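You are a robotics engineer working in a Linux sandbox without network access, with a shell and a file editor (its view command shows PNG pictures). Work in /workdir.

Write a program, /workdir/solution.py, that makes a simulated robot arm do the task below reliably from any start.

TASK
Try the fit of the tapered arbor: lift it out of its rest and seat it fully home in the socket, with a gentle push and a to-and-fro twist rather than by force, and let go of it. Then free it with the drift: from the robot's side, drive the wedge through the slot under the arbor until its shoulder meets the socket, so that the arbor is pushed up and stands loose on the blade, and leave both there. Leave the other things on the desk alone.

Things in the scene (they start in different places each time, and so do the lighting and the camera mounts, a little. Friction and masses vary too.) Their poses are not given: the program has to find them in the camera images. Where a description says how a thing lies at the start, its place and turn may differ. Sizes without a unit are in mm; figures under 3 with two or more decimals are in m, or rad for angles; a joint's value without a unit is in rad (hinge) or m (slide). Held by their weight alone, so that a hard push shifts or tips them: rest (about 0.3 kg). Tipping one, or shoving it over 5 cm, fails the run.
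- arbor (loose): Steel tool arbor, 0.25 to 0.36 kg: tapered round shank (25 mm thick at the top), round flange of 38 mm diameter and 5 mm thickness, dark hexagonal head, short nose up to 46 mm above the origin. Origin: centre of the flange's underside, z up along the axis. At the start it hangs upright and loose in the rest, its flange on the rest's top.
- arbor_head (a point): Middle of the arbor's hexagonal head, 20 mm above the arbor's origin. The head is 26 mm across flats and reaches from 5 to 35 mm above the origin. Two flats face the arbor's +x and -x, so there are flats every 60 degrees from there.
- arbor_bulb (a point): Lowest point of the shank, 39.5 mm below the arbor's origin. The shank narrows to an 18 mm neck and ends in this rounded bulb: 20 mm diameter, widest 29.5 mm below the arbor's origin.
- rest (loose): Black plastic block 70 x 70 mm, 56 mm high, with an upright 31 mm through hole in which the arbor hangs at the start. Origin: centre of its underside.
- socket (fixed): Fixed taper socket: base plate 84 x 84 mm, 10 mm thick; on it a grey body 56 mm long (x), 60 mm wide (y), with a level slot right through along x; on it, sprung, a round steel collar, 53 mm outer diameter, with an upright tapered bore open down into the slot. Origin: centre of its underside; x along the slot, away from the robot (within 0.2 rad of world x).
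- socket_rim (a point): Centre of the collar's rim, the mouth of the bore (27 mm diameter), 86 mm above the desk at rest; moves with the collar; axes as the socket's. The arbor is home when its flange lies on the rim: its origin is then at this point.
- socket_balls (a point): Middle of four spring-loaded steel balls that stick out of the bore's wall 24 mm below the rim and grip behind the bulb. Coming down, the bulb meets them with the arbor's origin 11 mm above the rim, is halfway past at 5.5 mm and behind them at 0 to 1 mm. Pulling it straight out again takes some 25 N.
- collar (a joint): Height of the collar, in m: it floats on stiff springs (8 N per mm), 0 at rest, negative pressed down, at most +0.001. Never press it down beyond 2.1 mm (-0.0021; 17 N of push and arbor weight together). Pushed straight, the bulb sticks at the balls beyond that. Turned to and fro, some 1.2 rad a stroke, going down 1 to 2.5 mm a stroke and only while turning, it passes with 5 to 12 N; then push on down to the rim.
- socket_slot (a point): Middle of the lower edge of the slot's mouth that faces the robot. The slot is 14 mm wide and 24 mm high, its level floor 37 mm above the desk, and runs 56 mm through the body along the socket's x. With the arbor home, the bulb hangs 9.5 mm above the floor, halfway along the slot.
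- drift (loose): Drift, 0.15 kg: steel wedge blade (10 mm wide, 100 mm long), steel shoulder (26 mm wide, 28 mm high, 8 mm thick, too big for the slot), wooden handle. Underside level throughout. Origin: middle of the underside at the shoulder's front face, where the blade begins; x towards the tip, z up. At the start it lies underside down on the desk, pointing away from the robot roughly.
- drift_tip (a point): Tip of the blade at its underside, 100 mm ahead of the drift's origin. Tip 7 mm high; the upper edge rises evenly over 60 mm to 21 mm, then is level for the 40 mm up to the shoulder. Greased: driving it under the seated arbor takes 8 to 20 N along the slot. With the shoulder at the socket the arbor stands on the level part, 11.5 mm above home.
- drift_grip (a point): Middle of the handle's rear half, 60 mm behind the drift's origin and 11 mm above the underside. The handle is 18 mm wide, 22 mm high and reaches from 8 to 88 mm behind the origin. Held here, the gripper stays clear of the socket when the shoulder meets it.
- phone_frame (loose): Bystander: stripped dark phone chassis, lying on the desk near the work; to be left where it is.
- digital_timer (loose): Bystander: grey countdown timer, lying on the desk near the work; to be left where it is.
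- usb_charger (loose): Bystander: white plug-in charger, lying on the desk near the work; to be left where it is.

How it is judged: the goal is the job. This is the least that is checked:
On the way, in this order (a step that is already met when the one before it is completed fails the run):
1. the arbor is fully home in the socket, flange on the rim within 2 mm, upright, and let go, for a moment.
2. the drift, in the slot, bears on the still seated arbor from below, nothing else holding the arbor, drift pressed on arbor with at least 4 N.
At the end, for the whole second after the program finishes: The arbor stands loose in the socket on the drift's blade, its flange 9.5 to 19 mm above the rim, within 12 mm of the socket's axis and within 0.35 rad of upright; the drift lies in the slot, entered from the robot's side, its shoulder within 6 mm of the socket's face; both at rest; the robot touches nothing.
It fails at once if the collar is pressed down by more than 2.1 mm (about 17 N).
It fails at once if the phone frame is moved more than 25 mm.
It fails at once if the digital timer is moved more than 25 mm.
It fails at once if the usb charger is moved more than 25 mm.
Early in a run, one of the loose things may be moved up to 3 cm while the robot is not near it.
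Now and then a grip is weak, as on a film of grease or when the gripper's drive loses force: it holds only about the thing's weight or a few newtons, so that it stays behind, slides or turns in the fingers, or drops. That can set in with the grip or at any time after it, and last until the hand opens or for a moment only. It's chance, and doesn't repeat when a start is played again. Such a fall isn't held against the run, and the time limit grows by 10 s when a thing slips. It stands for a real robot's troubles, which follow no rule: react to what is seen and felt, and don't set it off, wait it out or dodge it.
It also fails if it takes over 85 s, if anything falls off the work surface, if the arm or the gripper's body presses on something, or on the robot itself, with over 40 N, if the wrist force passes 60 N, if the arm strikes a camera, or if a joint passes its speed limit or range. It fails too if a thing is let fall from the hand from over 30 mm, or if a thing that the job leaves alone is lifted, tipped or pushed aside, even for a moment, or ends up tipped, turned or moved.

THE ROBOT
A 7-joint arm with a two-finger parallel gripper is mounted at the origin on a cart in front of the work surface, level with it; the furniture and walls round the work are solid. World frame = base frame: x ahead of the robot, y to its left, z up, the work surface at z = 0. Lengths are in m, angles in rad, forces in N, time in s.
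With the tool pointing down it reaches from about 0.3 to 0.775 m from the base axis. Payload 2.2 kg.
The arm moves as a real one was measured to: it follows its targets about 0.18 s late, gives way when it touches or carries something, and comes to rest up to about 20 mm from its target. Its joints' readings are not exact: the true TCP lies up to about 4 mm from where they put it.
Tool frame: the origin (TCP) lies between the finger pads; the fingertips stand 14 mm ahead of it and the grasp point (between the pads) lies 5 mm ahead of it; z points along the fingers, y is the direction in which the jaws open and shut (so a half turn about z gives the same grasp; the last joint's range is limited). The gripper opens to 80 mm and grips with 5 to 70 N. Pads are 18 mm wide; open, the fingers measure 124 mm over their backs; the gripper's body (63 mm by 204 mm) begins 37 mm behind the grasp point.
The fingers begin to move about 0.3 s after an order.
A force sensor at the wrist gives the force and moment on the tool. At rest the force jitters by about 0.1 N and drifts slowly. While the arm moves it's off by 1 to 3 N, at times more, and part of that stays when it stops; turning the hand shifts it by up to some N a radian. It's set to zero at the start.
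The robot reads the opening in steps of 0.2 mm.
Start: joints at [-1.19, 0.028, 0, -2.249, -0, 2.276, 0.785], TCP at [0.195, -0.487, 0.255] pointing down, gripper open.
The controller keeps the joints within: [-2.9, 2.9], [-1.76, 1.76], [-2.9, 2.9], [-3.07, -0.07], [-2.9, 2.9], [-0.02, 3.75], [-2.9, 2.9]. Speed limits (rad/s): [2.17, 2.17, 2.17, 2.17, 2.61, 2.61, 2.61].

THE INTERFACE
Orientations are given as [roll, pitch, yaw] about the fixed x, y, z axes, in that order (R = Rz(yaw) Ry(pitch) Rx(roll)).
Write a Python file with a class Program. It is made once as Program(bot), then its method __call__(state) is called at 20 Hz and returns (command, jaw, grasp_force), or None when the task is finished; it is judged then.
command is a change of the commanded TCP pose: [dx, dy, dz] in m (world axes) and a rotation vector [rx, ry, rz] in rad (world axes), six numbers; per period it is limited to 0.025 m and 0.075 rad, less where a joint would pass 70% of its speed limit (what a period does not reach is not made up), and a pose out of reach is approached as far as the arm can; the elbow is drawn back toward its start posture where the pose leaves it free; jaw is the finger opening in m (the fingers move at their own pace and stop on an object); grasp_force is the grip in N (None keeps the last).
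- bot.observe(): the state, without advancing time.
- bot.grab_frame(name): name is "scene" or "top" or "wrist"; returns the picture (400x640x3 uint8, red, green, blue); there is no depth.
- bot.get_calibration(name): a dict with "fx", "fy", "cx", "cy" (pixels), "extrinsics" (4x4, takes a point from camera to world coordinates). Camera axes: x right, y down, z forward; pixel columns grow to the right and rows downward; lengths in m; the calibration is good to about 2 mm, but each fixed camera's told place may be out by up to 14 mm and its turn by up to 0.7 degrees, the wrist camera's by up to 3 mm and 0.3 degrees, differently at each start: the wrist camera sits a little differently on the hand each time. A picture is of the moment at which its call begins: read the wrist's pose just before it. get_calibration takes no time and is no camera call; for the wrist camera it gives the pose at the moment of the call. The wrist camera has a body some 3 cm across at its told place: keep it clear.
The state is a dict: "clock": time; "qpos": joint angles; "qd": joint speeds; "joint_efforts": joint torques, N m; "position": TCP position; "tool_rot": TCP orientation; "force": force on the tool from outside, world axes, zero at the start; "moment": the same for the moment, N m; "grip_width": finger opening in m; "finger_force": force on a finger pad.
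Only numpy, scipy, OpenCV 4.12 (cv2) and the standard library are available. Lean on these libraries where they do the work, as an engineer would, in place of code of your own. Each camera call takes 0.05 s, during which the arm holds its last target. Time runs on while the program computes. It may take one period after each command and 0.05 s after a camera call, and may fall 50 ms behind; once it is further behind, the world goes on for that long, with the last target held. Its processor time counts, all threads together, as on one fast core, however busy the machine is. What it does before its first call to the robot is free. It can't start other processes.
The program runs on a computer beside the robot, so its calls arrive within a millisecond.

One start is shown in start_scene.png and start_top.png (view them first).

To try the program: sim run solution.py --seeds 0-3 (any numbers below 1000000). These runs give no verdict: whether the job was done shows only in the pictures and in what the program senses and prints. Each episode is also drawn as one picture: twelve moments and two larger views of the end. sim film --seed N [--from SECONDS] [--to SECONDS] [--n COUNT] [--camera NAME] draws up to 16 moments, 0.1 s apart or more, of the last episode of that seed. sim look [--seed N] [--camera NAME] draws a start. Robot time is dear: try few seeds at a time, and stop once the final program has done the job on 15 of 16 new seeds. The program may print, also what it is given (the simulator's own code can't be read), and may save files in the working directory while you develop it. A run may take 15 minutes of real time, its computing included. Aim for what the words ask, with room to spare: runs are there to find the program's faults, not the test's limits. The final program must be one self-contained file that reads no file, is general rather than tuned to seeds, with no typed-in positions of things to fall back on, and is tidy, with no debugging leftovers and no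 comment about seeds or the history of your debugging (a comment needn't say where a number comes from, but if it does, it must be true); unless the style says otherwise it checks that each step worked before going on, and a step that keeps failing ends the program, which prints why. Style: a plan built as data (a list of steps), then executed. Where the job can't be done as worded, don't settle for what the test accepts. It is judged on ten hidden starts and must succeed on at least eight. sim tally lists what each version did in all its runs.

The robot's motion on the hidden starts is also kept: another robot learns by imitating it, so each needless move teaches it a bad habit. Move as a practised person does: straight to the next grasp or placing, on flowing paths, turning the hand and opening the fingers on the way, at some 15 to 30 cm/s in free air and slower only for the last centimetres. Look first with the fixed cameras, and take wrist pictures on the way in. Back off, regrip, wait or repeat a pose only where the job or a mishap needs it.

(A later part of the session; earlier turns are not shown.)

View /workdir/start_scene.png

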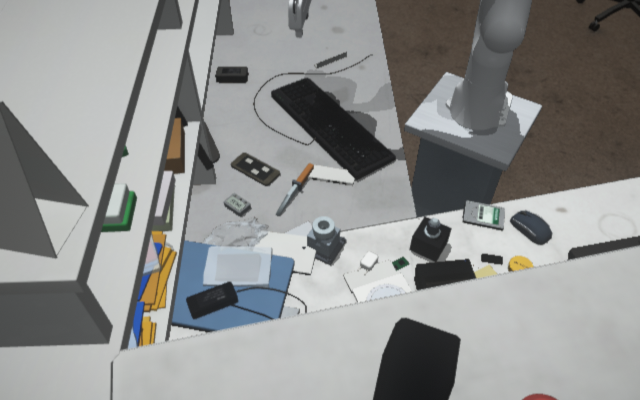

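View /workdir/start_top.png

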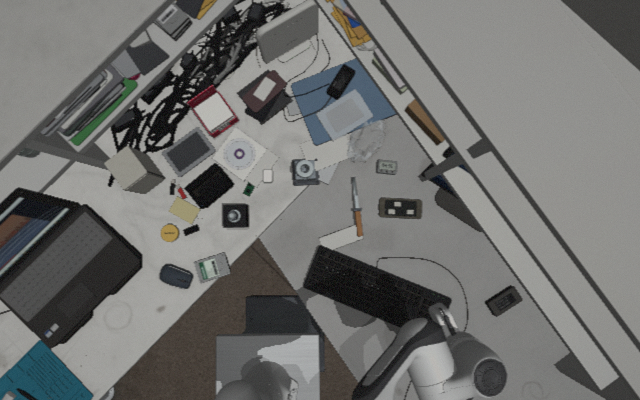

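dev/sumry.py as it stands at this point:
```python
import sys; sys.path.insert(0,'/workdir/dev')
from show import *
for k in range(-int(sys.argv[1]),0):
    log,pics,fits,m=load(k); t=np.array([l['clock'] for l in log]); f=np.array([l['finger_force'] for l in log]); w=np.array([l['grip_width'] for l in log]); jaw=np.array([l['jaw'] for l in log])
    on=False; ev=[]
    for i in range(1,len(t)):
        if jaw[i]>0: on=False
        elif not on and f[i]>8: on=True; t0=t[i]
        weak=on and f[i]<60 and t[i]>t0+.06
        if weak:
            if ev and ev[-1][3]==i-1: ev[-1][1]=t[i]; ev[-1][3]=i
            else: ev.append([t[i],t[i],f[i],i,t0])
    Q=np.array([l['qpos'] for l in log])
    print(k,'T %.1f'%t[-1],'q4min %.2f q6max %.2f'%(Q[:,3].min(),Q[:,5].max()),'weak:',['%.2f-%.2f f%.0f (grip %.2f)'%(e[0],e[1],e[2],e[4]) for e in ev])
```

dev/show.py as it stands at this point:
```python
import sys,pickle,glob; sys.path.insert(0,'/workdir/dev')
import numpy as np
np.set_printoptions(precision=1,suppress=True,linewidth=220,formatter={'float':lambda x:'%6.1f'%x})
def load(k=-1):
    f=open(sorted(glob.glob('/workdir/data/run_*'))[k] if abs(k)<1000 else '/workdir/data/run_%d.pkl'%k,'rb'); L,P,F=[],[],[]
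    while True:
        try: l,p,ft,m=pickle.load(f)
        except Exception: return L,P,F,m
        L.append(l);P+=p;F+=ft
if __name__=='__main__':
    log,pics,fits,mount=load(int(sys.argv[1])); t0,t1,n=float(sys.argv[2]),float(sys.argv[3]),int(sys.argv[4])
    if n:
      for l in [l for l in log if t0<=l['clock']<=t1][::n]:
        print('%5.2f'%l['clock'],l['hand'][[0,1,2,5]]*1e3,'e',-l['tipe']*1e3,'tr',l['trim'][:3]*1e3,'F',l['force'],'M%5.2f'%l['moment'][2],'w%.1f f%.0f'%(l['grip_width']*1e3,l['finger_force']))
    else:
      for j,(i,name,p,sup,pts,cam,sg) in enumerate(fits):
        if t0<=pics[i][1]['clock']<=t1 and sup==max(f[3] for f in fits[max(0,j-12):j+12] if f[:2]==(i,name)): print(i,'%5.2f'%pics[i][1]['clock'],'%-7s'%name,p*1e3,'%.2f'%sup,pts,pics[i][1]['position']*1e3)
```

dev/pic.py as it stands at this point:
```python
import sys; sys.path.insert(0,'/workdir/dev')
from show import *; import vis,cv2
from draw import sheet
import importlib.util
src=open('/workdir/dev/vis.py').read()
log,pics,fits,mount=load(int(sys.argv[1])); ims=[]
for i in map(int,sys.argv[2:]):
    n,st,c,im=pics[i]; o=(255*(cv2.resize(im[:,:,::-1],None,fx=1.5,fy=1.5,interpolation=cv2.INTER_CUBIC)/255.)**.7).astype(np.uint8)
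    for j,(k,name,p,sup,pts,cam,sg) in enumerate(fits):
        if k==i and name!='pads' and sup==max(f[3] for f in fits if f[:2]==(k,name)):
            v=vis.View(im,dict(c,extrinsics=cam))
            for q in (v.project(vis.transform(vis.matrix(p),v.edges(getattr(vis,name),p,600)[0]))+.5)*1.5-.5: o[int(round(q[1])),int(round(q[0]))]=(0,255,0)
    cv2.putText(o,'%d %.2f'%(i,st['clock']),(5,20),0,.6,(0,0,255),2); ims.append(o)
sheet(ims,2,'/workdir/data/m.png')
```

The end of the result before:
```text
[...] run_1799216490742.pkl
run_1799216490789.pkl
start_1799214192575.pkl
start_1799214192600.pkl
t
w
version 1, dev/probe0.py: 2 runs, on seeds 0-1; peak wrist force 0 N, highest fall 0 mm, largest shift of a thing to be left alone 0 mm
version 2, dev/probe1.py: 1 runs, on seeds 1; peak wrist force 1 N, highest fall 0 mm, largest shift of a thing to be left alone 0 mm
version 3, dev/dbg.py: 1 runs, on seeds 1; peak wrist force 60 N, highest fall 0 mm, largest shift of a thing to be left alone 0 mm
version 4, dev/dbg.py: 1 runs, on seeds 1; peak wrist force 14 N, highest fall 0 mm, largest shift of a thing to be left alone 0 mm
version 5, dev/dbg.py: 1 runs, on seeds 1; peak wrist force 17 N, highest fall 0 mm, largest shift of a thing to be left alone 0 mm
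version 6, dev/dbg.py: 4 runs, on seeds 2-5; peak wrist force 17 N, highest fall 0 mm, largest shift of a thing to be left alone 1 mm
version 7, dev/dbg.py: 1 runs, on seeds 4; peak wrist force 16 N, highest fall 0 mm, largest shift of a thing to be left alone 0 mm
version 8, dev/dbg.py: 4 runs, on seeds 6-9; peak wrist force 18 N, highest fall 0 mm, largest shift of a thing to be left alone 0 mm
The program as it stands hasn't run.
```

```bash
cd /workdir && ls data/run_* && python3 dev/sumry.py 4; ls pics | head -50; sim film --seed 7 --from 17 --to 21 --n 12
```

```text
data/run_1799215191756.pkl
data/run_1799215711436.pkl
data/run_1799216074198.pkl
data/run_1799216074200.pkl
data/run_1799216074204.pkl
data/run_1799216074249.pkl
data/run_1799216242769.pkl
data/run_1799216490712.pkl
data/run_1799216490742.pkl
data/run_1799216490789.pkl
-4 T 25.3 q4min -2.76 q6max 3.43 weak: []
-3 T 24.0 q4min -2.73 q6max 3.30 weak: ['17.41-17.56 f21 (grip 17.21)']
-2 T 21.9 q4min -2.76 q6max 3.48 weak: []
-1 T 26.2 q4min -2.83 q6max 3.46 weak: []
film_10_2.png
film_10_3.png
film_10_4.png
film_10_5.png
film_11_4.png
film_15_6.png
film_15_7.png
film_15_8.png
film_15_9.png
film_3_1.png
film_4_1.png
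film_5_1.png
film_6_1.png
look_1.png
look_10.png
look_11.png
look_12.png
look_13.png
look_14.png
look_15.png
look_16.png
look_17.png
look_2.png
look_3.png
look_4.png
look_5.png
look_6.png
look_7.png
look_8.png
look_9.png
part_0_4.png
part_1_7.png
picture: /workdir/pics/part_2_7.png
```

View /workdir/pics/part_2_7.png

```bash
cd /workdir && python3 dev/show.py -2 19.5 22 1;  python3 dev/show.py -2 17 22 0
```

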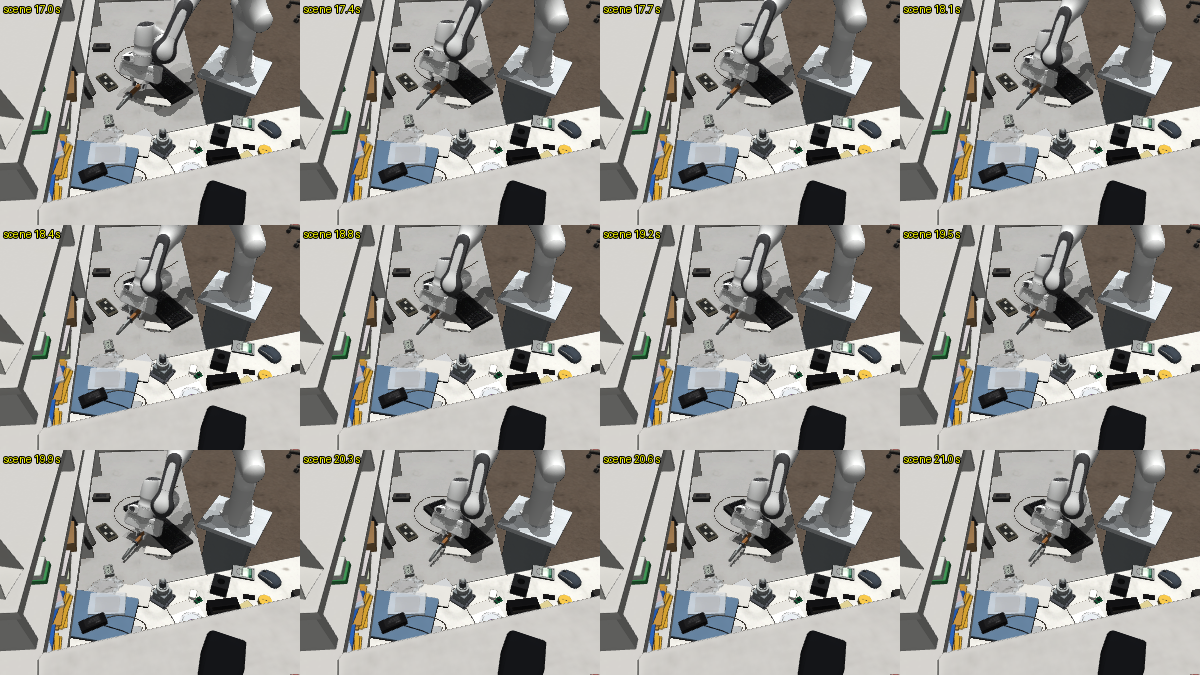

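```text
19.50 [ 453.6 -210.3   82.0  -41.6] e [   1.8   -1.7   -0.2    9.7    2.9    0.0] tr [  -2.3   -0.8    3.7] F [  -3.3    0.5   -2.3] M-0.06 w17.5 f70
19.55 [ 451.9 -202.3   83.9  -46.3] e [   2.1   -3.5   -0.7    9.3    3.2    2.3] tr [  -2.4   -0.6    3.7] F [  -2.8   -1.1   -2.1] M-0.06 w17.5 f70
19.60 [ 450.3 -194.5   85.6  -52.1] e [   1.6   -2.4   -0.6    9.1    4.4    0.9] tr [  -2.5   -0.5    3.8] F [  -3.0   -1.4   -0.9] M-0.09 w17.5 f70
19.65 [ 448.7 -186.5   87.4  -58.6] e [   0.5    1.5   -0.0    9.2    6.6   -3.1] tr [  -2.5   -0.5    3.8] F [  -3.0   -0.5   -1.8] M-0.09 w17.5 f70
19.75 [ 446.3 -168.7   91.2  -70.6] e [   1.0    0.4   -1.1    9.6    7.1   -2.0] tr [  -2.6   -0.6    3.8] F [  -2.9   -0.3   -2.3] M-0.07 w17.5 f70
19.80 [ 445.7 -160.0   93.4  -72.6] e [   1.4    0.7   -0.9    8.6    6.0    1.4] tr [  -2.6   -0.6    3.9] F [  -2.3   -0.1   -2.5] M-0.05 w17.5 f70
19.85 [ 445.1 -152.3   95.3  -74.7] e [   1.4    0.1   -0.6    7.0    5.0    3.8] tr [  -2.7   -0.6    3.9] F [  -2.5    0.2   -2.9] M-0.07 w17.5 f70
19.90 [ 444.5 -145.3   97.0  -77.0] e [   1.0    1.6   -0.1    5.2    5.6    3.8] tr [  -2.8   -0.7    3.9] F [  -3.0   -0.7   -2.4] M-0.07 w17.5 f70
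19.95 [ 444.0 -138.5   98.3  -79.4] e [   0.3    5.3    0.5    3.1    7.2    2.3] tr [  -2.8   -0.8    3.9] F [  -2.9   -0.3   -2.3] M-0.09 w17.5 f70
20.05 [ 443.7 -124.2  100.3  -82.4] e [  -1.0    3.8    0.5   -0.9    8.4    2.4] tr [  -2.7   -1.1    3.9] F [  -2.7    0.6   -1.9] M-0.08 w17.5 f70
20.10 [ 443.9 -117.2  101.2  -81.9] e [  -1.8    3.1    1.0   -2.5    8.3    3.2] tr [  -2.6   -1.2    3.8] F [  -3.1   -0.2   -2.0] M-0.04 w17.5 f70
20.15 [ 444.2 -111.3  102.0  -81.4] e [  -2.7    1.5    1.6   -3.9    7.9    3.6] tr [  -2.4   -1.3    3.7] F [  -3.0    0.4   -1.4] M-0.06 w17.5 f70
20.20 [ 444.6 -106.1  102.5  -81.2] e [  -3.1    1.8    2.2   -5.5    6.6    3.7] tr [  -2.1   -1.4    3.5] F [  -3.1   -0.4   -1.1] M-0.06 w17.5 f70
20.25 [ 445.1 -101.8  102.3  -81.5] e [  -3.0    3.6    2.4   -7.7    4.4    3.3] tr [  -2.0   -1.5    3.4] F [  -3.0   -0.1   -1.9] M-0.06 w17.5 f70
20.35 [ 446.1  -95.8  100.4  -81.3] e [  -4.0   -1.9    2.0  -13.8    2.0    2.9] tr [  -1.3   -1.3    3.0] F [  -3.3   -0.2   -2.3] M-0.09 w17.5 f70
20.40 [ 446.2  -93.5   98.5  -80.9] e [  -4.8   -3.3    1.5  -16.1    2.4    3.1] tr [  -0.9   -1.1    2.9] F [  -3.0    0.1   -1.8] M-0.06 w17.5 f70
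20.45 [ 446.0  -91.7   96.3  -81.3] e [  -5.9   -4.0    1.3  -17.6    3.5    2.4] tr [  -0.3   -0.8    2.8] F [  -2.8    0.0   -1.7] M-0.06 w17.5 f70
20.50 [ 445.8  -90.4   93.9  -83.2] e [  -6.6   -4.0    0.3  -17.9    4.9    0.5] tr [   0.5   -0.5    2.7] F [  -3.7   -0.4   -1.7] M-0.07 w17.5 f70
20.55 [ 446.2  -89.3   91.4  -84.9] e [  -6.5   -3.4   -1.3  -17.5    5.9   -1.3] tr [   1.0   -0.2    2.9] F [  -3.5   -0.9   -1.5] M-0.08 w17.5 f70
20.65 [ 448.3  -87.5   86.1  -86.4] e [  -5.8   -2.4   -0.2  -15.1    5.9   -3.0] tr [   2.0    0.1    2.9] F [  -3.0   -0.2   -2.4] M-0.06 w17.5 f70
20.70 [ 449.4  -87.0   83.5  -87.2] e [  -5.4   -2.0    0.5  -13.4    6.2   -4.1] tr [   2.5    0.2    2.8] F [  -3.2   -0.5   -2.2] M-0.07 w17.5 f70
20.75 [ 450.4  -86.8   80.9  -87.2] e [  -4.9   -1.7    1.4  -12.0    6.5   -4.4] tr [   3.0    0.3    2.7] F [  -3.4   -0.6   -1.8] M-0.08 w17.5 f70
20.80 [ 451.6  -86.6   78.5  -86.4] e [  -4.0   -1.4    1.3  -11.0    5.6   -3.8] tr [   3.4    0.5    2.6] F [  -3.2   -0.9   -2.3] M-0.09 w17.5 f70
20.85 [ 452.9  -86.4   76.0  -85.2] e [  -2.9   -1.0    0.3  -10.3    3.7   -2.8] tr [   3.7    0.5    2.5] F [  -3.4   -0.8   -1.7] M-0.07 w17.5 f70
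20.95 [ 454.9  -85.7   70.9  -82.9] e [  -1.7   -0.2    1.4   -8.9    2.5   -1.8] tr [   4.0    0.5    2.2] F [  -2.6   -0.2   -2.2] M-0.08 w17.5 f70
21.00 [ 455.4  -85.4   68.3  -82.6] e [  -1.5    0.1    1.1   -7.8    3.9   -2.4] tr [   4.2    0.5    2.1] F [  -3.4   -0.8   -2.3] M-0.09 w17.5 f70
21.05 [ 455.8  -85.0   66.2  -81.9] e [  -1.3    0.5    0.6   -6.8    5.6   -2.4] tr [   4.3    0.5    2.1] F [  -3.3   -1.4   -2.6] M-0.08 w17.5 f70
21.10 [ 456.2  -84.7   64.4  -80.8] e [  -0.9    1.0   -0.2   -6.0    5.4   -1.8] tr [   4.4    0.4    2.1] F [  -2.6   -1.1   -2.1] M-0.07 w17.5 f70
21.15 [ 456.7  -84.4   63.0  -79.9] e [  -0.4    1.4   -1.1   -5.2    3.9   -1.2] tr [   4.5    0.3    2.2] F [  -3.1   -0.6   -2.6] M-0.07 w17.5 f70
21.20 [ 457.1  -84.2   61.8  -79.4] e [  -0.0    1.6   -1.6   -4.1    4.2   -1.2] tr [   4.5    0.2    2.4] F [  -3.3   -0.6   -2.7] M-0.08 w17.5 f70
21.30 [ 458.0  -84.7   60.2  -79.4] e [   0.5    1.3   -2.7   -1.6    4.2   -2.0] tr [   4.4   -0.1    3.0] F [  -2.9   -0.3   -2.4] M-0.06 w17.5 f70
21.35 [ 458.4  -85.3   59.9  -80.0] e [   0.4    0.7   -3.0   -0.8    3.9   -2.7] tr [   4.3   -0.1    3.4] F [  -3.1   -0.4   -2.3] M-0.07 w17.5 f70
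21.40 [ 459.0  -86.0   59.9  -80.3] e [   0.2    0.0   -2.8   -0.7    2.4   -3.0] tr [   4.3   -0.1    3.7] F [  -3.0   -0.6   -2.3] M-0.08 w17.5 f70
21.45 [ 459.8  -86.7   60.2  -80.6] e [   0.4   -0.7   -2.2   -0.6    0.4   -3.4] tr [   4.3   -0.1    3.9] F [  -3.2   -0.4   -1.9] M-0.08 w17.5 f70
21.50 [ 460.9  -87.4   60.7  -80.9] e [   1.0   -1.4   -1.4   -0.6   -1.9   -3.7] tr [   4.2    0.0    4.1] F [  -3.2   -0.4   -2.3] M-0.10 w17.5 f70
21.55 [ 462.1  -88.1   61.2  -81.1] e [   0.9   -2.0   -0.5   -1.1   -4.5   -3.9] tr [   4.1    0.2    4.1] F [  -3.2   -0.8   -2.2] M-0.09 w17.5 f70
21.65 [ 464.9  -89.0   62.1  -80.8] e [   0.4   -2.8    1.1   -3.1   -9.0   -3.7] tr [   4.0    0.6    3.9] F [  -6.2   -0.3   -0.4] M-0.03 w17.5 f70
21.70 [ 464.9  -88.9   61.8  -80.8] e [  -1.3   -2.7    0.7   -3.8   -8.2   -3.7] tr [   4.1    0.9    3.8] F [  -5.9   -0.0   -1.7] M-0.07 w17.5 f70
21.75 [ 464.9  -88.8   61.6  -80.5] e [  -3.1   -2.4    0.3   -4.6   -7.6   -3.4] tr [   4.5    1.1    3.8] F [  -6.1   -0.6   -1.2] M-0.11 w17.5 f70
21.80 [ 465.0  -88.7   61.3  -80.4] e [  -4.2   -2.3   -0.0   -5.5   -6.8   -3.2] tr [   4.9    1.2    3.8] F [  -6.8   -0.3   -1.2] M-0.14 w17.5 f70
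21.85 [ 465.1  -88.6   60.9  -80.3] e [  -4.7   -2.1   -0.7   -5.9   -5.3   -3.2] tr [   5.4    1.4    3.9] F [  -8.0   -0.3   -0.8] M-0.16 w17.5 f70
21.90 [ 465.2  -88.4   60.4  -80.4] e [  -4.6   -2.0   -1.6   -5.9   -2.8   -3.3] tr [   5.4    1.4    3.9] F [  -9.6    0.0   -0.5] M-0.18 w17.5 f70
26 17.00 DRIFT   [ 539.4 -368.9   -1.2    4.8   -0.7   66.9] 0.81 393 [ 486.5 -370.7   32.9]
27 18.15 DRIFT   [  38.8   -0.2  -34.2    0.0  405.3   -0.2] 0.75 338 [ 489.0 -373.6   23.8]
28 18.45 DRIFT   [  38.8   -0.3  -34.3    0.0  404.8   -0.1] 0.76 337 [ 487.8 -369.6   42.2]
29 18.75 DRIFT   [  38.8   -0.3  -34.3    0.0  404.8    0.1] 0.76 337 [ 481.9 -337.4   59.0]
30 19.05 DRIFT   [  38.7   -0.4  -34.3    0.0  383.4    5.7] 0.72 338 [ 470.6 -288.8   71.0]
30 19.05 SOCKET  [ 645.1 -103.3    2.6    0.0    0.0  -78.3] 0.54 91 [ 470.6 -288.8   71.0]
31 19.35 DRIFT   [  39.1   -0.4  -34.2    0.0  380.5    7.1] 0.69 326 [ 457.4 -237.0   80.9]
31 19.35 SOCKET  [ 643.9 -102.7    3.9    0.0    0.0  -77.9] 0.62 144 [ 457.4 -237.0   80.9]
32 19.65 DRIFT   [  38.8   -0.3  -34.1    0.0  384.2    5.6] 0.70 324 [ 446.8 -186.5   92.0]
32 19.65 SOCKET  [ 642.8 -102.2    4.3    0.0    0.0  -77.7] 0.68 144 [ 446.8 -186.5   92.0]
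33 19.95 DRIFT   [  38.9   -0.3  -34.0    0.0  383.7    5.4] 0.76 324 [ 442.1 -138.4  103.0]
33 19.95 SOCKET  [ 641.8 -101.3    3.7    0.0    0.0  -77.4] 0.64 146 [ 442.1 -138.4  103.0]
34 20.25 DRIFT   [  38.7   -0.3  -34.0    0.0  393.6    2.7] 0.71 323 [ 443.2 -101.7  107.0]
34 20.25 SOCKET  [ 640.5 -101.0    4.1    0.0    0.0  -77.5] 0.68 103 [ 443.2 -101.7  107.0]
35 20.55 DRIFT   [  38.7   -0.4  -34.3    0.0  407.8   -0.0] 0.77 333 [ 444.3  -89.1   96.1]
36 20.85 DRIFT   [  38.8   -0.4  -34.3    0.0  405.7   -0.4] 0.72 337 [ 451.0  -86.2   80.6]
37 21.20 DRIFT   [  38.7   -0.4  -34.4    0.0  406.9   -0.3] 0.73 337 [ 455.2  -84.1   66.4]
38 21.55 DRIFT   [  38.7   -0.4  -34.4    0.0  407.6   -0.5] 0.72 337 [ 460.1  -87.9   65.7]
```

```bash
cd /workdir && python3 dev/pic.py -2 34 35 36 38
```

View /workdir/data/m.png

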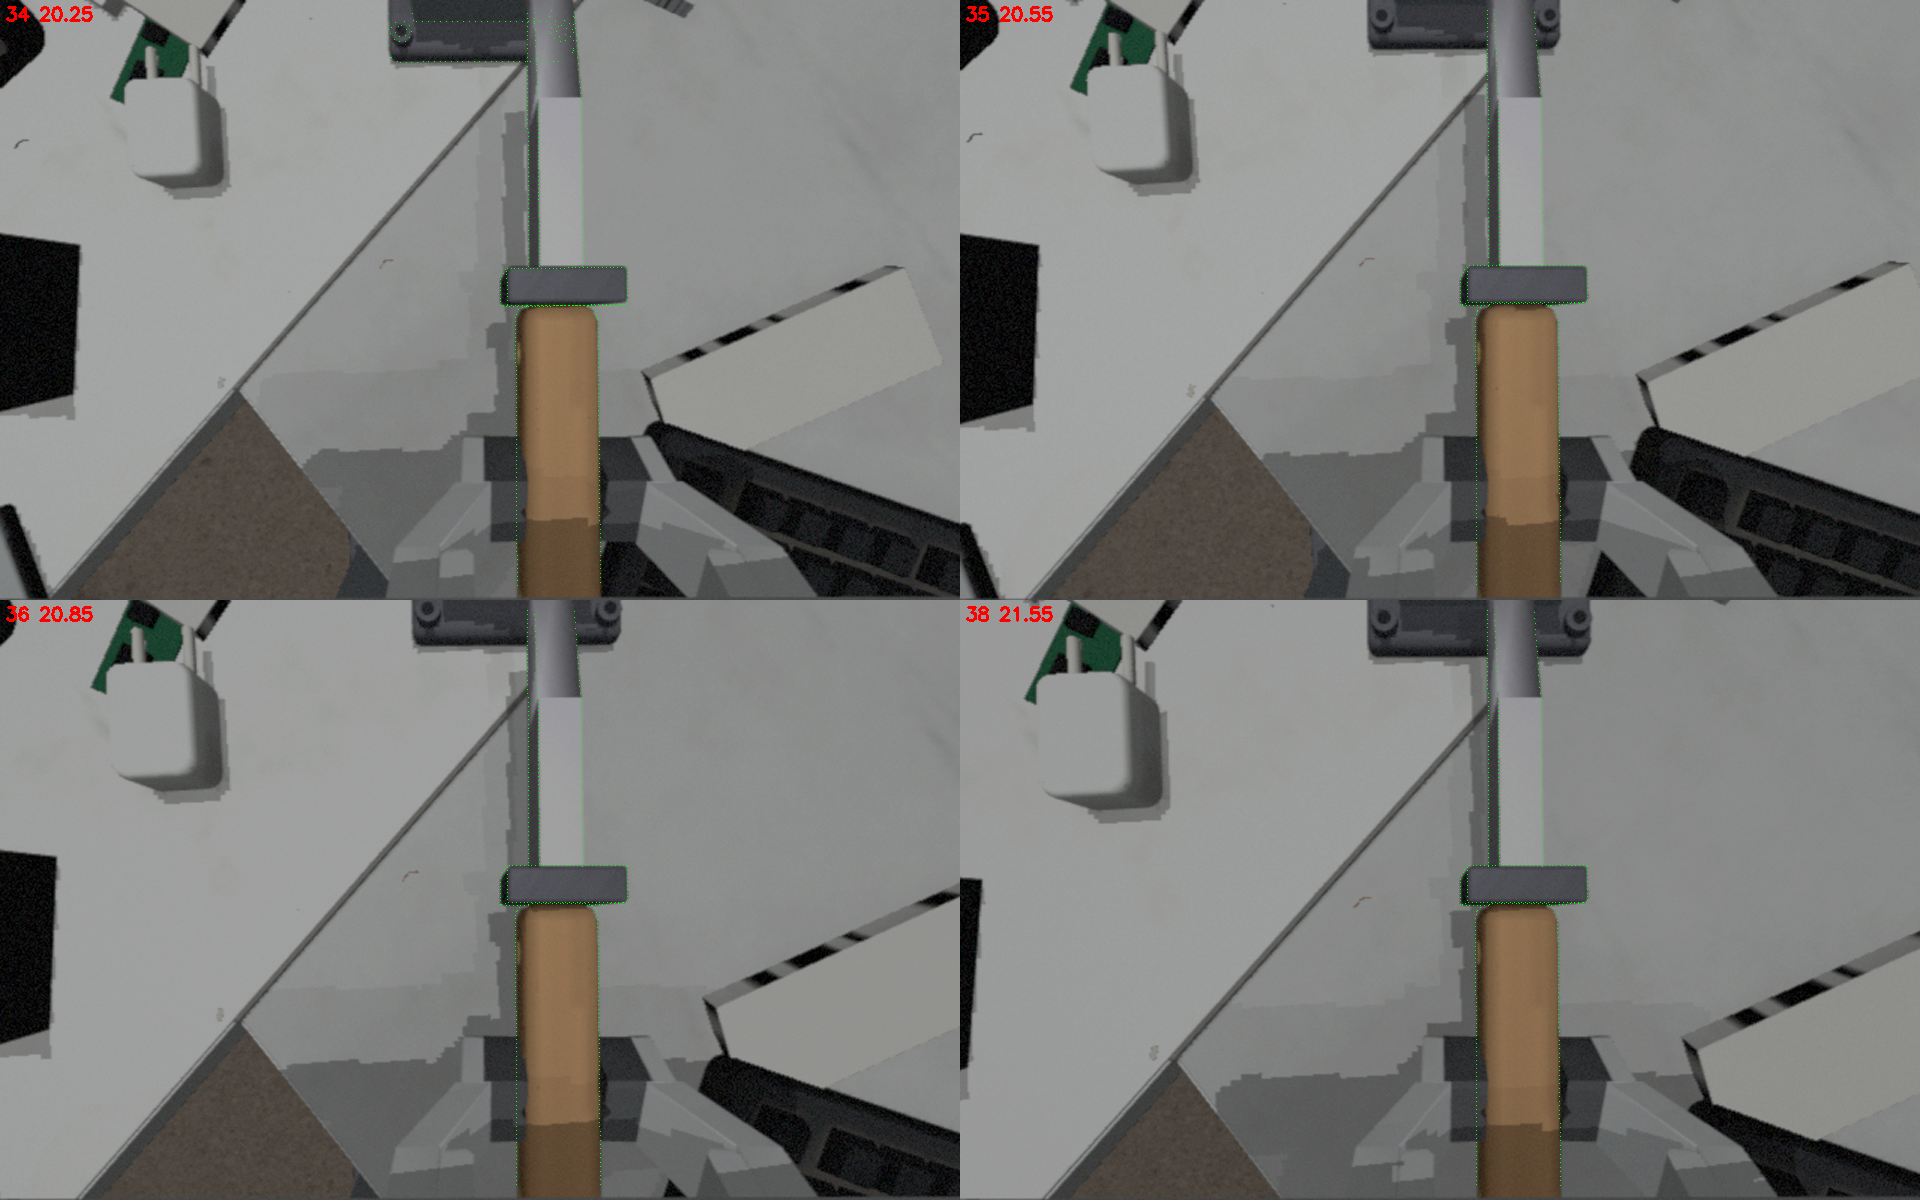

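```bash
cd /workdir && cat > dev/wob.py <<'E'
import sys; sys.path.insert(0,'/workdir/dev')
from show import *
k,t0,t1=int(sys.argv[1]),float(sys.argv[2]),float(sys.argv[3])
log,pics,fits,m=load(k)
for l in log:
    if t0<=l['clock']<=t1:
        print('%5.2f'%l['clock'],'aim',l['aim'][:3]*1e3,'cmd',l['cmd'][:3]*1e3,'hand',l['hand'][:3]*1e3,'e',-l['tipe'][:3]*1e3,'qd',np.array(l['qd'])*1e3)
E
python3 dev/wob.py -2 20.2 22; echo; python3 dev/show.py -1 21 23.5 2;  echo; python3 dev/show.py -3 19 21.5 2
```

```text
20.20 aim [ 454.4  -86.7   83.2] cmd [ 451.8  -94.5   94.2] hand [ 444.6 -106.1  102.5] e [  -3.1    1.8    2.2] qd [ 502.2  -40.3 -239.8  -65.9   -2.0  133.0  287.6]
20.25 aim [ 455.1  -86.6   79.8] cmd [ 454.3  -93.0   91.2] hand [ 445.1 -101.8  102.3] e [  -3.0    3.6    2.4] qd [ 520.9   13.6 -300.3  -45.0   -1.9  167.8  242.8]
20.35 aim [ 455.5  -86.6   76.3] cmd [ 456.6  -91.2   88.1] hand [ 446.1  -95.8  100.4] e [  -4.0   -1.9    2.0] qd [ 510.4  108.4 -352.1    1.6   -3.1  176.8  156.4]
20.40 aim [ 456.0  -86.5   72.9] cmd [ 458.1  -89.9   85.1] hand [ 446.2  -93.5   98.5] e [  -4.8   -3.3    1.5] qd [ 387.7  125.2 -265.7   -1.7    0.5  159.7  114.8]
20.45 aim [ 456.5  -86.4   69.4] cmd [ 459.6  -88.7   81.9] hand [ 446.0  -91.7   96.3] e [  -5.9   -4.0    1.3] qd [ 313.9  146.2 -225.2    8.8   -0.1  145.1  100.0]
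20.50 aim [ 456.9  -86.4   65.9] cmd [ 461.0  -87.8   79.0] hand [ 445.8  -90.4   93.9] e [  -6.6   -4.0    0.3] qd [ 237.9  176.0 -176.3   41.8   -0.2  133.7   92.8]
20.55 aim [ 457.4  -86.3   62.7] cmd [ 462.1  -87.5   75.9] hand [ 446.2  -89.3   91.4] e [  -6.5   -3.4   -1.3] qd [ 173.3  201.3 -141.9   63.3  -93.1  136.7  119.4]
20.65 aim [ 457.0  -86.3   62.3] cmd [ 463.4  -87.1   72.7] hand [ 448.3  -87.5   86.1] e [  -5.8   -2.4   -0.2] qd [  71.9  242.7  -90.0   86.8 -206.7  143.7  160.2]
20.70 aim [ 457.0  -86.3   62.3] cmd [ 464.1  -86.9   69.9] hand [ 449.4  -87.0   83.5] e [  -5.4   -2.0    0.5] qd [  32.4  230.4  -64.3   84.7 -177.5  132.2  112.9]
20.75 aim [ 457.0  -86.3   62.3] cmd [ 464.8  -86.8   67.4] hand [ 450.4  -86.8   80.9] e [  -4.9   -1.7    1.4] qd [  -1.4  230.0  -54.4   81.0 -240.7  146.6  134.6]
20.80 aim [ 457.0  -86.3   62.3] cmd [ 465.2  -86.6   65.5] hand [ 451.6  -86.6   78.5] e [  -4.0   -1.4    1.3] qd [  -0.0  233.0  -62.8   74.7 -296.9  173.8  174.3]
20.85 aim [ 457.0  -86.3   62.3] cmd [ 465.5  -86.5   64.2] hand [ 452.9  -86.4   76.0] e [  -2.9   -1.0    0.3] qd [   0.1  243.7  -63.5   66.6 -322.4  205.2  195.7]
20.95 aim [ 456.9  -86.4   62.4] cmd [ 465.6  -86.5   62.8] hand [ 454.9  -85.7   70.9] e [  -1.7   -0.2    1.4] qd [   0.1  235.7  -52.7   48.5 -281.5  211.7  174.8]
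21.00 aim [ 458.7  -86.5   62.4] cmd [ 466.0  -86.5   62.0] hand [ 455.4  -85.4   68.3] e [  -1.5    0.1    1.1] qd [  -0.9  205.9  -43.3   40.3 -203.3  170.6  117.9]
21.05 aim [ 460.4  -86.7   62.4] cmd [ 466.5  -86.5   61.5] hand [ 455.8  -85.0   66.2] e [  -1.3    0.5    0.6] qd [   1.4  171.3  -47.8   32.5 -231.2  156.9  134.6]
21.10 aim [ 462.1  -86.8   62.4] cmd [ 467.1  -86.7   61.3] hand [ 456.2  -84.7   64.4] e [  -0.9    1.0   -0.2] qd [   0.7  145.1  -54.1   21.4 -260.9  146.0  164.8]
21.15 aim [ 463.9  -86.9   62.4] cmd [ 468.0  -86.8   61.2] hand [ 456.7  -84.4   63.0] e [  -0.4    1.4   -1.1] qd [   0.1  122.6  -59.1   17.0 -265.2  125.6  173.3]
21.20 aim [ 465.6  -87.1   62.4] cmd [ 468.9  -87.1   61.4] hand [ 457.1  -84.2   61.8] e [  -0.0    1.6   -1.6] qd [  -0.3   95.6  -63.9   14.1 -250.4   90.6  167.5]
21.30 aim [ 467.4  -87.2   62.4] cmd [ 469.6  -87.3   64.4] hand [ 458.0  -84.7   60.2] e [   0.5    1.3   -2.7] qd [  -0.2   44.7  -69.0   27.9 -177.5    8.2  117.8]
21.35 aim [ 469.1  -87.3   62.4] cmd [ 470.9  -87.5   64.7] hand [ 458.4  -85.3   59.9] e [   0.4    0.7   -3.0] qd [  -0.1   25.4  -59.2   26.0 -123.6   -0.5   73.5]
21.40 aim [ 470.9  -87.4   62.4] cmd [ 472.4  -87.6   64.9] hand [ 459.0  -86.0   59.9] e [   0.2    0.0   -2.8] qd [   1.7    6.2  -58.3   25.2 -132.4   -1.2   85.3]
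21.45 aim [ 472.6  -87.6   62.4] cmd [ 474.0  -87.7   64.8] hand [ 459.8  -86.7   60.2] e [   0.4   -0.7   -2.2] qd [   6.5    0.9  -61.0   33.3 -148.0    1.1  104.3]
21.50 aim [ 474.4  -87.7   62.4] cmd [ 475.5  -87.7   64.5] hand [ 460.9  -87.4   60.7] e [   1.0   -1.4   -1.4] qd [  35.5    2.3  -86.3   40.1 -150.5    1.1  112.0]
21.55 aim [ 476.3  -87.9   62.2] cmd [ 477.2  -87.7   64.1] hand [ 462.1  -88.1   61.2] e [   0.9   -2.0   -0.5] qd [  72.8    0.2 -111.9   48.3 -135.9   -1.2  112.7]
21.65 aim [ 478.4  -88.0   61.6] cmd [ 479.1  -87.5   63.3] hand [ 464.9  -89.0   62.1] e [   0.4   -2.8    1.1] qd [ 117.2   -6.4 -124.7   39.9  -75.3  -41.7  102.4]
21.70 aim [ 480.5  -88.2   61.0] cmd [ 481.4  -87.4   62.8] hand [ 464.9  -88.9   61.8] e [  -1.3   -2.7    0.7] qd [ 108.9   -1.2 -105.3    1.3  -48.7    4.1   67.4]
21.75 aim [ 482.8  -88.4   60.2] cmd [ 484.0  -87.4   62.4] hand [ 464.9  -88.8   61.6] e [  -3.1   -2.4    0.3] qd [ 122.2   -1.6 -119.7    1.2  -66.0    0.9   88.0]
21.80 aim [ 485.2  -88.6   59.5] cmd [ 486.7  -87.4   62.0] hand [ 465.0  -88.7   61.3] e [  -4.2   -2.3   -0.0] qd [ 136.5   -0.6 -142.9    8.1  -77.8  -18.3  101.5]
21.85 aim [ 487.7  -88.8   58.7] cmd [ 489.4  -87.4   61.7] hand [ 465.1  -88.6   60.9] e [  -4.7   -2.1   -0.7] qd [ 148.5    0.4 -153.1   22.6  -81.4  -55.9  105.9]
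21.90 aim [ 487.7  -88.8   58.7] cmd [ 489.4  -87.4   61.7] hand [ 465.2  -88.4   60.4] e [  -4.6   -2.0   -1.6] qd [ 152.4   -1.4 -160.7   31.2  -80.4  -81.2  105.1]

21.04 [ 419.8  -53.8   95.4   94.0] e [  -6.0   -3.1    0.9  -21.7    7.0    9.3] tr [   0.5   -0.5    1.4] F [   3.4    0.2   -0.2] M-0.05 w17.5 f70
21.19 [ 422.8  -48.5   87.6   93.6] e [  -5.1   -0.2    2.5  -25.5    4.1    9.0] tr [   1.9   -0.3    0.8] F [   4.7    0.3   -0.6] M-0.02 w17.5 f70
21.29 [ 424.8  -47.0   81.3   89.1] e [  -4.3    0.9    1.7  -19.8    5.0    4.5] tr [   2.9   -0.4    0.3] F [   4.7    0.6   -0.1] M-0.02 w17.5 f70
21.44 [ 428.0  -48.5   71.3   77.1] e [  -3.0   -1.9   -0.9  -10.8    6.8   -7.2] tr [   3.7   -0.1    0.5] F [   4.8    0.6   -0.7] M-0.04 w17.5 f70
21.54 [ 429.7  -49.6   65.7   75.4] e [  -2.5   -3.0   -1.4   -6.8    7.5   -8.5] tr [   4.3    0.3    0.8] F [   4.5    0.4   -0.8] M-0.06 w17.5 f70
21.64 [ 431.2  -50.2   62.0   80.3] e [  -1.5   -2.8   -3.3   -5.3    7.1   -3.5] tr [   4.7    0.8    1.4] F [   4.3    0.4   -1.1] M-0.04 w17.5 f70
21.79 [ 432.9  -50.1   59.4   83.2] e [  -0.4   -2.1   -3.5   -3.1    5.0   -0.1] tr [   4.9    1.4    2.6] F [   4.4    0.3   -0.7] M-0.04 w17.5 f70
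21.89 [ 433.7  -48.7   59.6   82.8] e [   0.5   -0.5   -2.7    0.2    2.1   -0.3] tr [   4.8    1.6    3.3] F [   4.4    0.1   -0.3] M-0.05 w17.5 f70
21.99 [ 435.2  -46.3   60.7   81.4] e [   2.0    2.0   -1.0    5.1   -2.3   -1.6] tr [   4.5    1.3    3.6] F [   4.3    0.4   -0.7] M-0.05 w17.5 f70
22.14 [ 437.3  -45.6   63.1   79.8] e [   4.1    2.6    2.3    7.0   -8.2   -3.4] tr [   3.2    0.6    3.1] F [   4.4    0.3   -0.6] M-0.03 w17.5 f70
22.24 [ 437.6  -47.0   63.6   79.9] e [   3.9    1.0    2.8    4.7   -8.2   -3.6] tr [   2.2    0.3    2.4] F [   4.3    0.1    0.1] M-0.04 w17.5 f70
22.34 [ 436.7  -48.8   62.2   81.8] e [   1.7   -1.1    0.7   -0.8   -3.5   -1.8] tr [   1.7    0.4    2.1] F [   4.4    0.2   -1.1] M-0.06 w17.5 f70
22.49 [ 436.7  -49.1   60.7   85.7] e [  -2.4   -1.7   -1.5   -7.8    1.3    1.7] tr [   2.2    0.9    2.5] F [   4.7    0.5   -1.1] M-0.04 w17.5 f70
22.59 [ 438.6  -48.3   61.0   87.6] e [  -3.3   -1.0   -0.9   -9.5   -0.6    3.5] tr [   3.0    1.1    2.8] F [   4.7    0.7   -0.9] M-0.04 w17.5 f70
22.69 [ 442.3  -47.8   62.1   88.1] e [  -1.9   -0.7    1.0  -10.5   -6.0    3.9] tr [   3.4    1.2    2.7] F [   4.2    0.7   -0.7] M-0.05 w17.5 f70
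22.84 [ 448.3  -47.2   62.3   87.9] e [  -1.4   -0.4    0.5  -10.0  -10.7    3.8] tr [   3.8    1.3    2.2] F [   4.4    0.1   -0.7] M-0.02 w17.5 f70
22.94 [ 451.5  -46.9   61.4   87.1] e [  -1.3   -0.4    0.0   -8.1   -9.8    3.0] tr [   4.1    1.4    2.1] F [   4.4    0.5   -0.2] M-0.01 w17.5 f70
23.04 [ 455.3  -46.5   59.5   86.4] e [  -0.3   -0.3   -1.3   -6.2   -7.1    2.4] tr [   4.2    1.5    1.9] F [   4.1    0.6   -1.0] M-0.02 w17.5 f70
23.19 [ 461.9  -45.7   56.5   84.2] e [  -0.6   -0.0   -2.4   -2.9   -4.8    0.3] tr [   4.3    1.6    1.3] F [   4.6    0.5   -0.6] M-0.04 w17.5 f70
23.29 [ 465.9  -45.4   55.2   83.7] e [  -0.6   -0.1   -2.7   -1.9   -4.8   -0.3] tr [   4.5    1.7    0.9] F [   4.1    0.7    0.1] M-0.00 w17.5 f70
23.39 [ 470.6  -45.0   54.7   84.4] e [   0.8    0.0   -2.6   -2.2   -6.4    0.3] tr [   4.3    1.7    0.4] F [   4.2    0.4    0.2] M-0.01 w17.5 f70

19.01 [ 474.7 -207.3   90.3  113.9] e [  -6.3    2.6   -0.7  -12.9   14.3   28.5] tr [   0.4    0.5    3.0] F [  -2.0    2.5   -0.9] M-0.02 w17.5 f70
19.16 [ 476.8 -204.5   83.0  105.1] e [  -5.8    3.6   -0.2  -14.5   14.8   19.8] tr [   1.9   -0.1    3.2] F [  -2.1    2.0   -1.2] M-0.03 w17.5 f70
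19.26 [ 478.6 -203.6   78.0  100.4] e [  -5.3    3.8    1.7  -11.6   13.8   14.9] tr [   3.0   -0.7    3.0] F [  -1.4    2.5   -1.5] M-0.02 w17.5 f70
19.36 [ 480.5 -204.3   73.4   95.6] e [  -3.9    2.6    0.8   -8.8   10.5   10.0] tr [   3.9   -1.1    2.7] F [  -1.3    2.6   -0.6] M-0.02 w17.5 f70
19.51 [ 482.7 -206.3   66.6   89.4] e [  -2.8    0.0    1.3   -4.2    7.3    3.3] tr [   4.8   -1.2    2.2] F [  -1.0    2.4   -1.3] M-0.03 w17.5 f70
19.61 [ 483.8 -207.2   63.3   86.7] e [  -2.0   -1.1    0.0   -1.4    5.6    0.4] tr [   5.3   -1.1    2.1] F [  -2.1    2.2   -1.2] M-0.02 w17.5 f70
19.71 [ 485.0 -207.6   61.3   84.9] e [  -0.8   -1.7   -1.3    0.2    3.8   -1.4] tr [   5.6   -0.8    2.4] F [  -1.7    2.3   -1.3] M-0.04 w17.5 f70
19.86 [ 487.4 -207.3   60.2   83.7] e [   0.7   -1.6   -2.1    1.3    1.8   -2.5] tr [   5.5   -0.4    3.1] F [  -1.5    2.8   -1.2] M-0.04 w17.5 f70
19.96 [ 489.3 -206.8   60.7   83.7] e [   1.1   -1.2   -1.4    0.7   -0.0   -2.3] tr [   5.3   -0.2    3.4] F [  -2.1    2.3   -1.4] M-0.03 w17.5 f70
20.06 [ 491.7 -206.0   61.5   83.9] e [   1.7   -0.7   -0.2   -0.3   -2.5   -2.0] tr [   4.9   -0.1    3.5] F [  -1.4    2.6   -1.4] M-0.02 w17.5 f70
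20.21 [ 495.5 -205.2   62.5   84.5] e [   0.5   -0.5    1.2   -3.3   -5.5   -1.3] tr [   4.6    0.0    3.2] F [  -1.4    2.5   -1.2] M-0.02 w17.5 f70
20.31 [ 497.7 -204.9   62.9   85.3] e [  -0.1   -0.5    1.8   -5.8   -6.8   -0.5] tr [   4.6    0.1    2.9] F [  -1.7    2.4   -1.1] M-0.03 w17.5 f70
20.41 [ 500.5 -204.8   62.9   86.0] e [   0.3   -0.7    2.1   -8.4   -7.9    0.1] tr [   4.5    0.2    2.4] F [  -1.6    3.1   -1.0] M-0.02 w17.5 f70
20.56 [ 505.9 -204.1   61.9   86.6] e [  -0.2    0.2    0.6  -10.0   -9.6    0.4] tr [   4.5    0.1    2.3] F [  -1.6    2.2   -1.0] M-0.03 w17.5 f70
20.66 [ 509.1 -203.6   60.3   87.0] e [  -0.5    0.4   -0.2   -8.9   -8.9    0.6] tr [   4.7    0.1    1.9] F [  -1.2    2.5   -0.8] M-0.02 w17.5 f70
20.76 [ 512.9 -203.3   57.9   86.8] e [   0.3    0.4   -1.7   -6.4   -6.6    0.3] tr [   4.6    0.0    1.4] F [  -1.5    2.0   -0.9] M-0.01 w17.5 f70
20.91 [ 519.7 -202.8   55.1   86.2] e [  -0.1    0.3   -2.9   -2.9   -4.8   -0.4] tr [   4.6   -0.0    1.0] F [  -1.2    2.5   -0.9] M-0.02 w17.5 f70
21.01 [ 523.8 -202.5   54.0   86.1] e [  -0.2    0.2   -3.4   -1.9   -4.7   -0.5] tr [   4.6   -0.1    0.5] F [  -1.5    1.8   -1.1] M-0.02 w17.5 f70
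21.11 [ 528.4 -202.6   53.7   86.1] e [   1.1   -0.2   -3.5   -2.3   -5.3   -0.5] tr [   4.4   -0.1    0.1] F [  -2.0    2.3   -0.7] M-0.02 w17.5 f70
21.26 [ 533.6 -202.7   53.2   85.9] e [  -0.9   -0.9   -4.0   -2.5   -2.2   -0.8] tr [   4.4    0.1   -0.0] F [  -5.9    2.4    1.5] M 0.06 w17.5 f70
21.36 [ 535.1 -203.1   53.1   87.2] e [  -3.3   -1.7   -4.1   -4.0    0.6    0.5] tr [   5.1    0.4    0.1] F [  -8.8    2.5    3.0] M 0.19 w17.5 f70
21.46 [ 537.7 -203.1   53.2   89.2] e [  -3.6   -2.0   -4.1   -4.6    5.1    2.6] tr [   5.7    0.8    0.5] F [ -11.9    2.8    4.5] M 0.23 w17.5 f70
```

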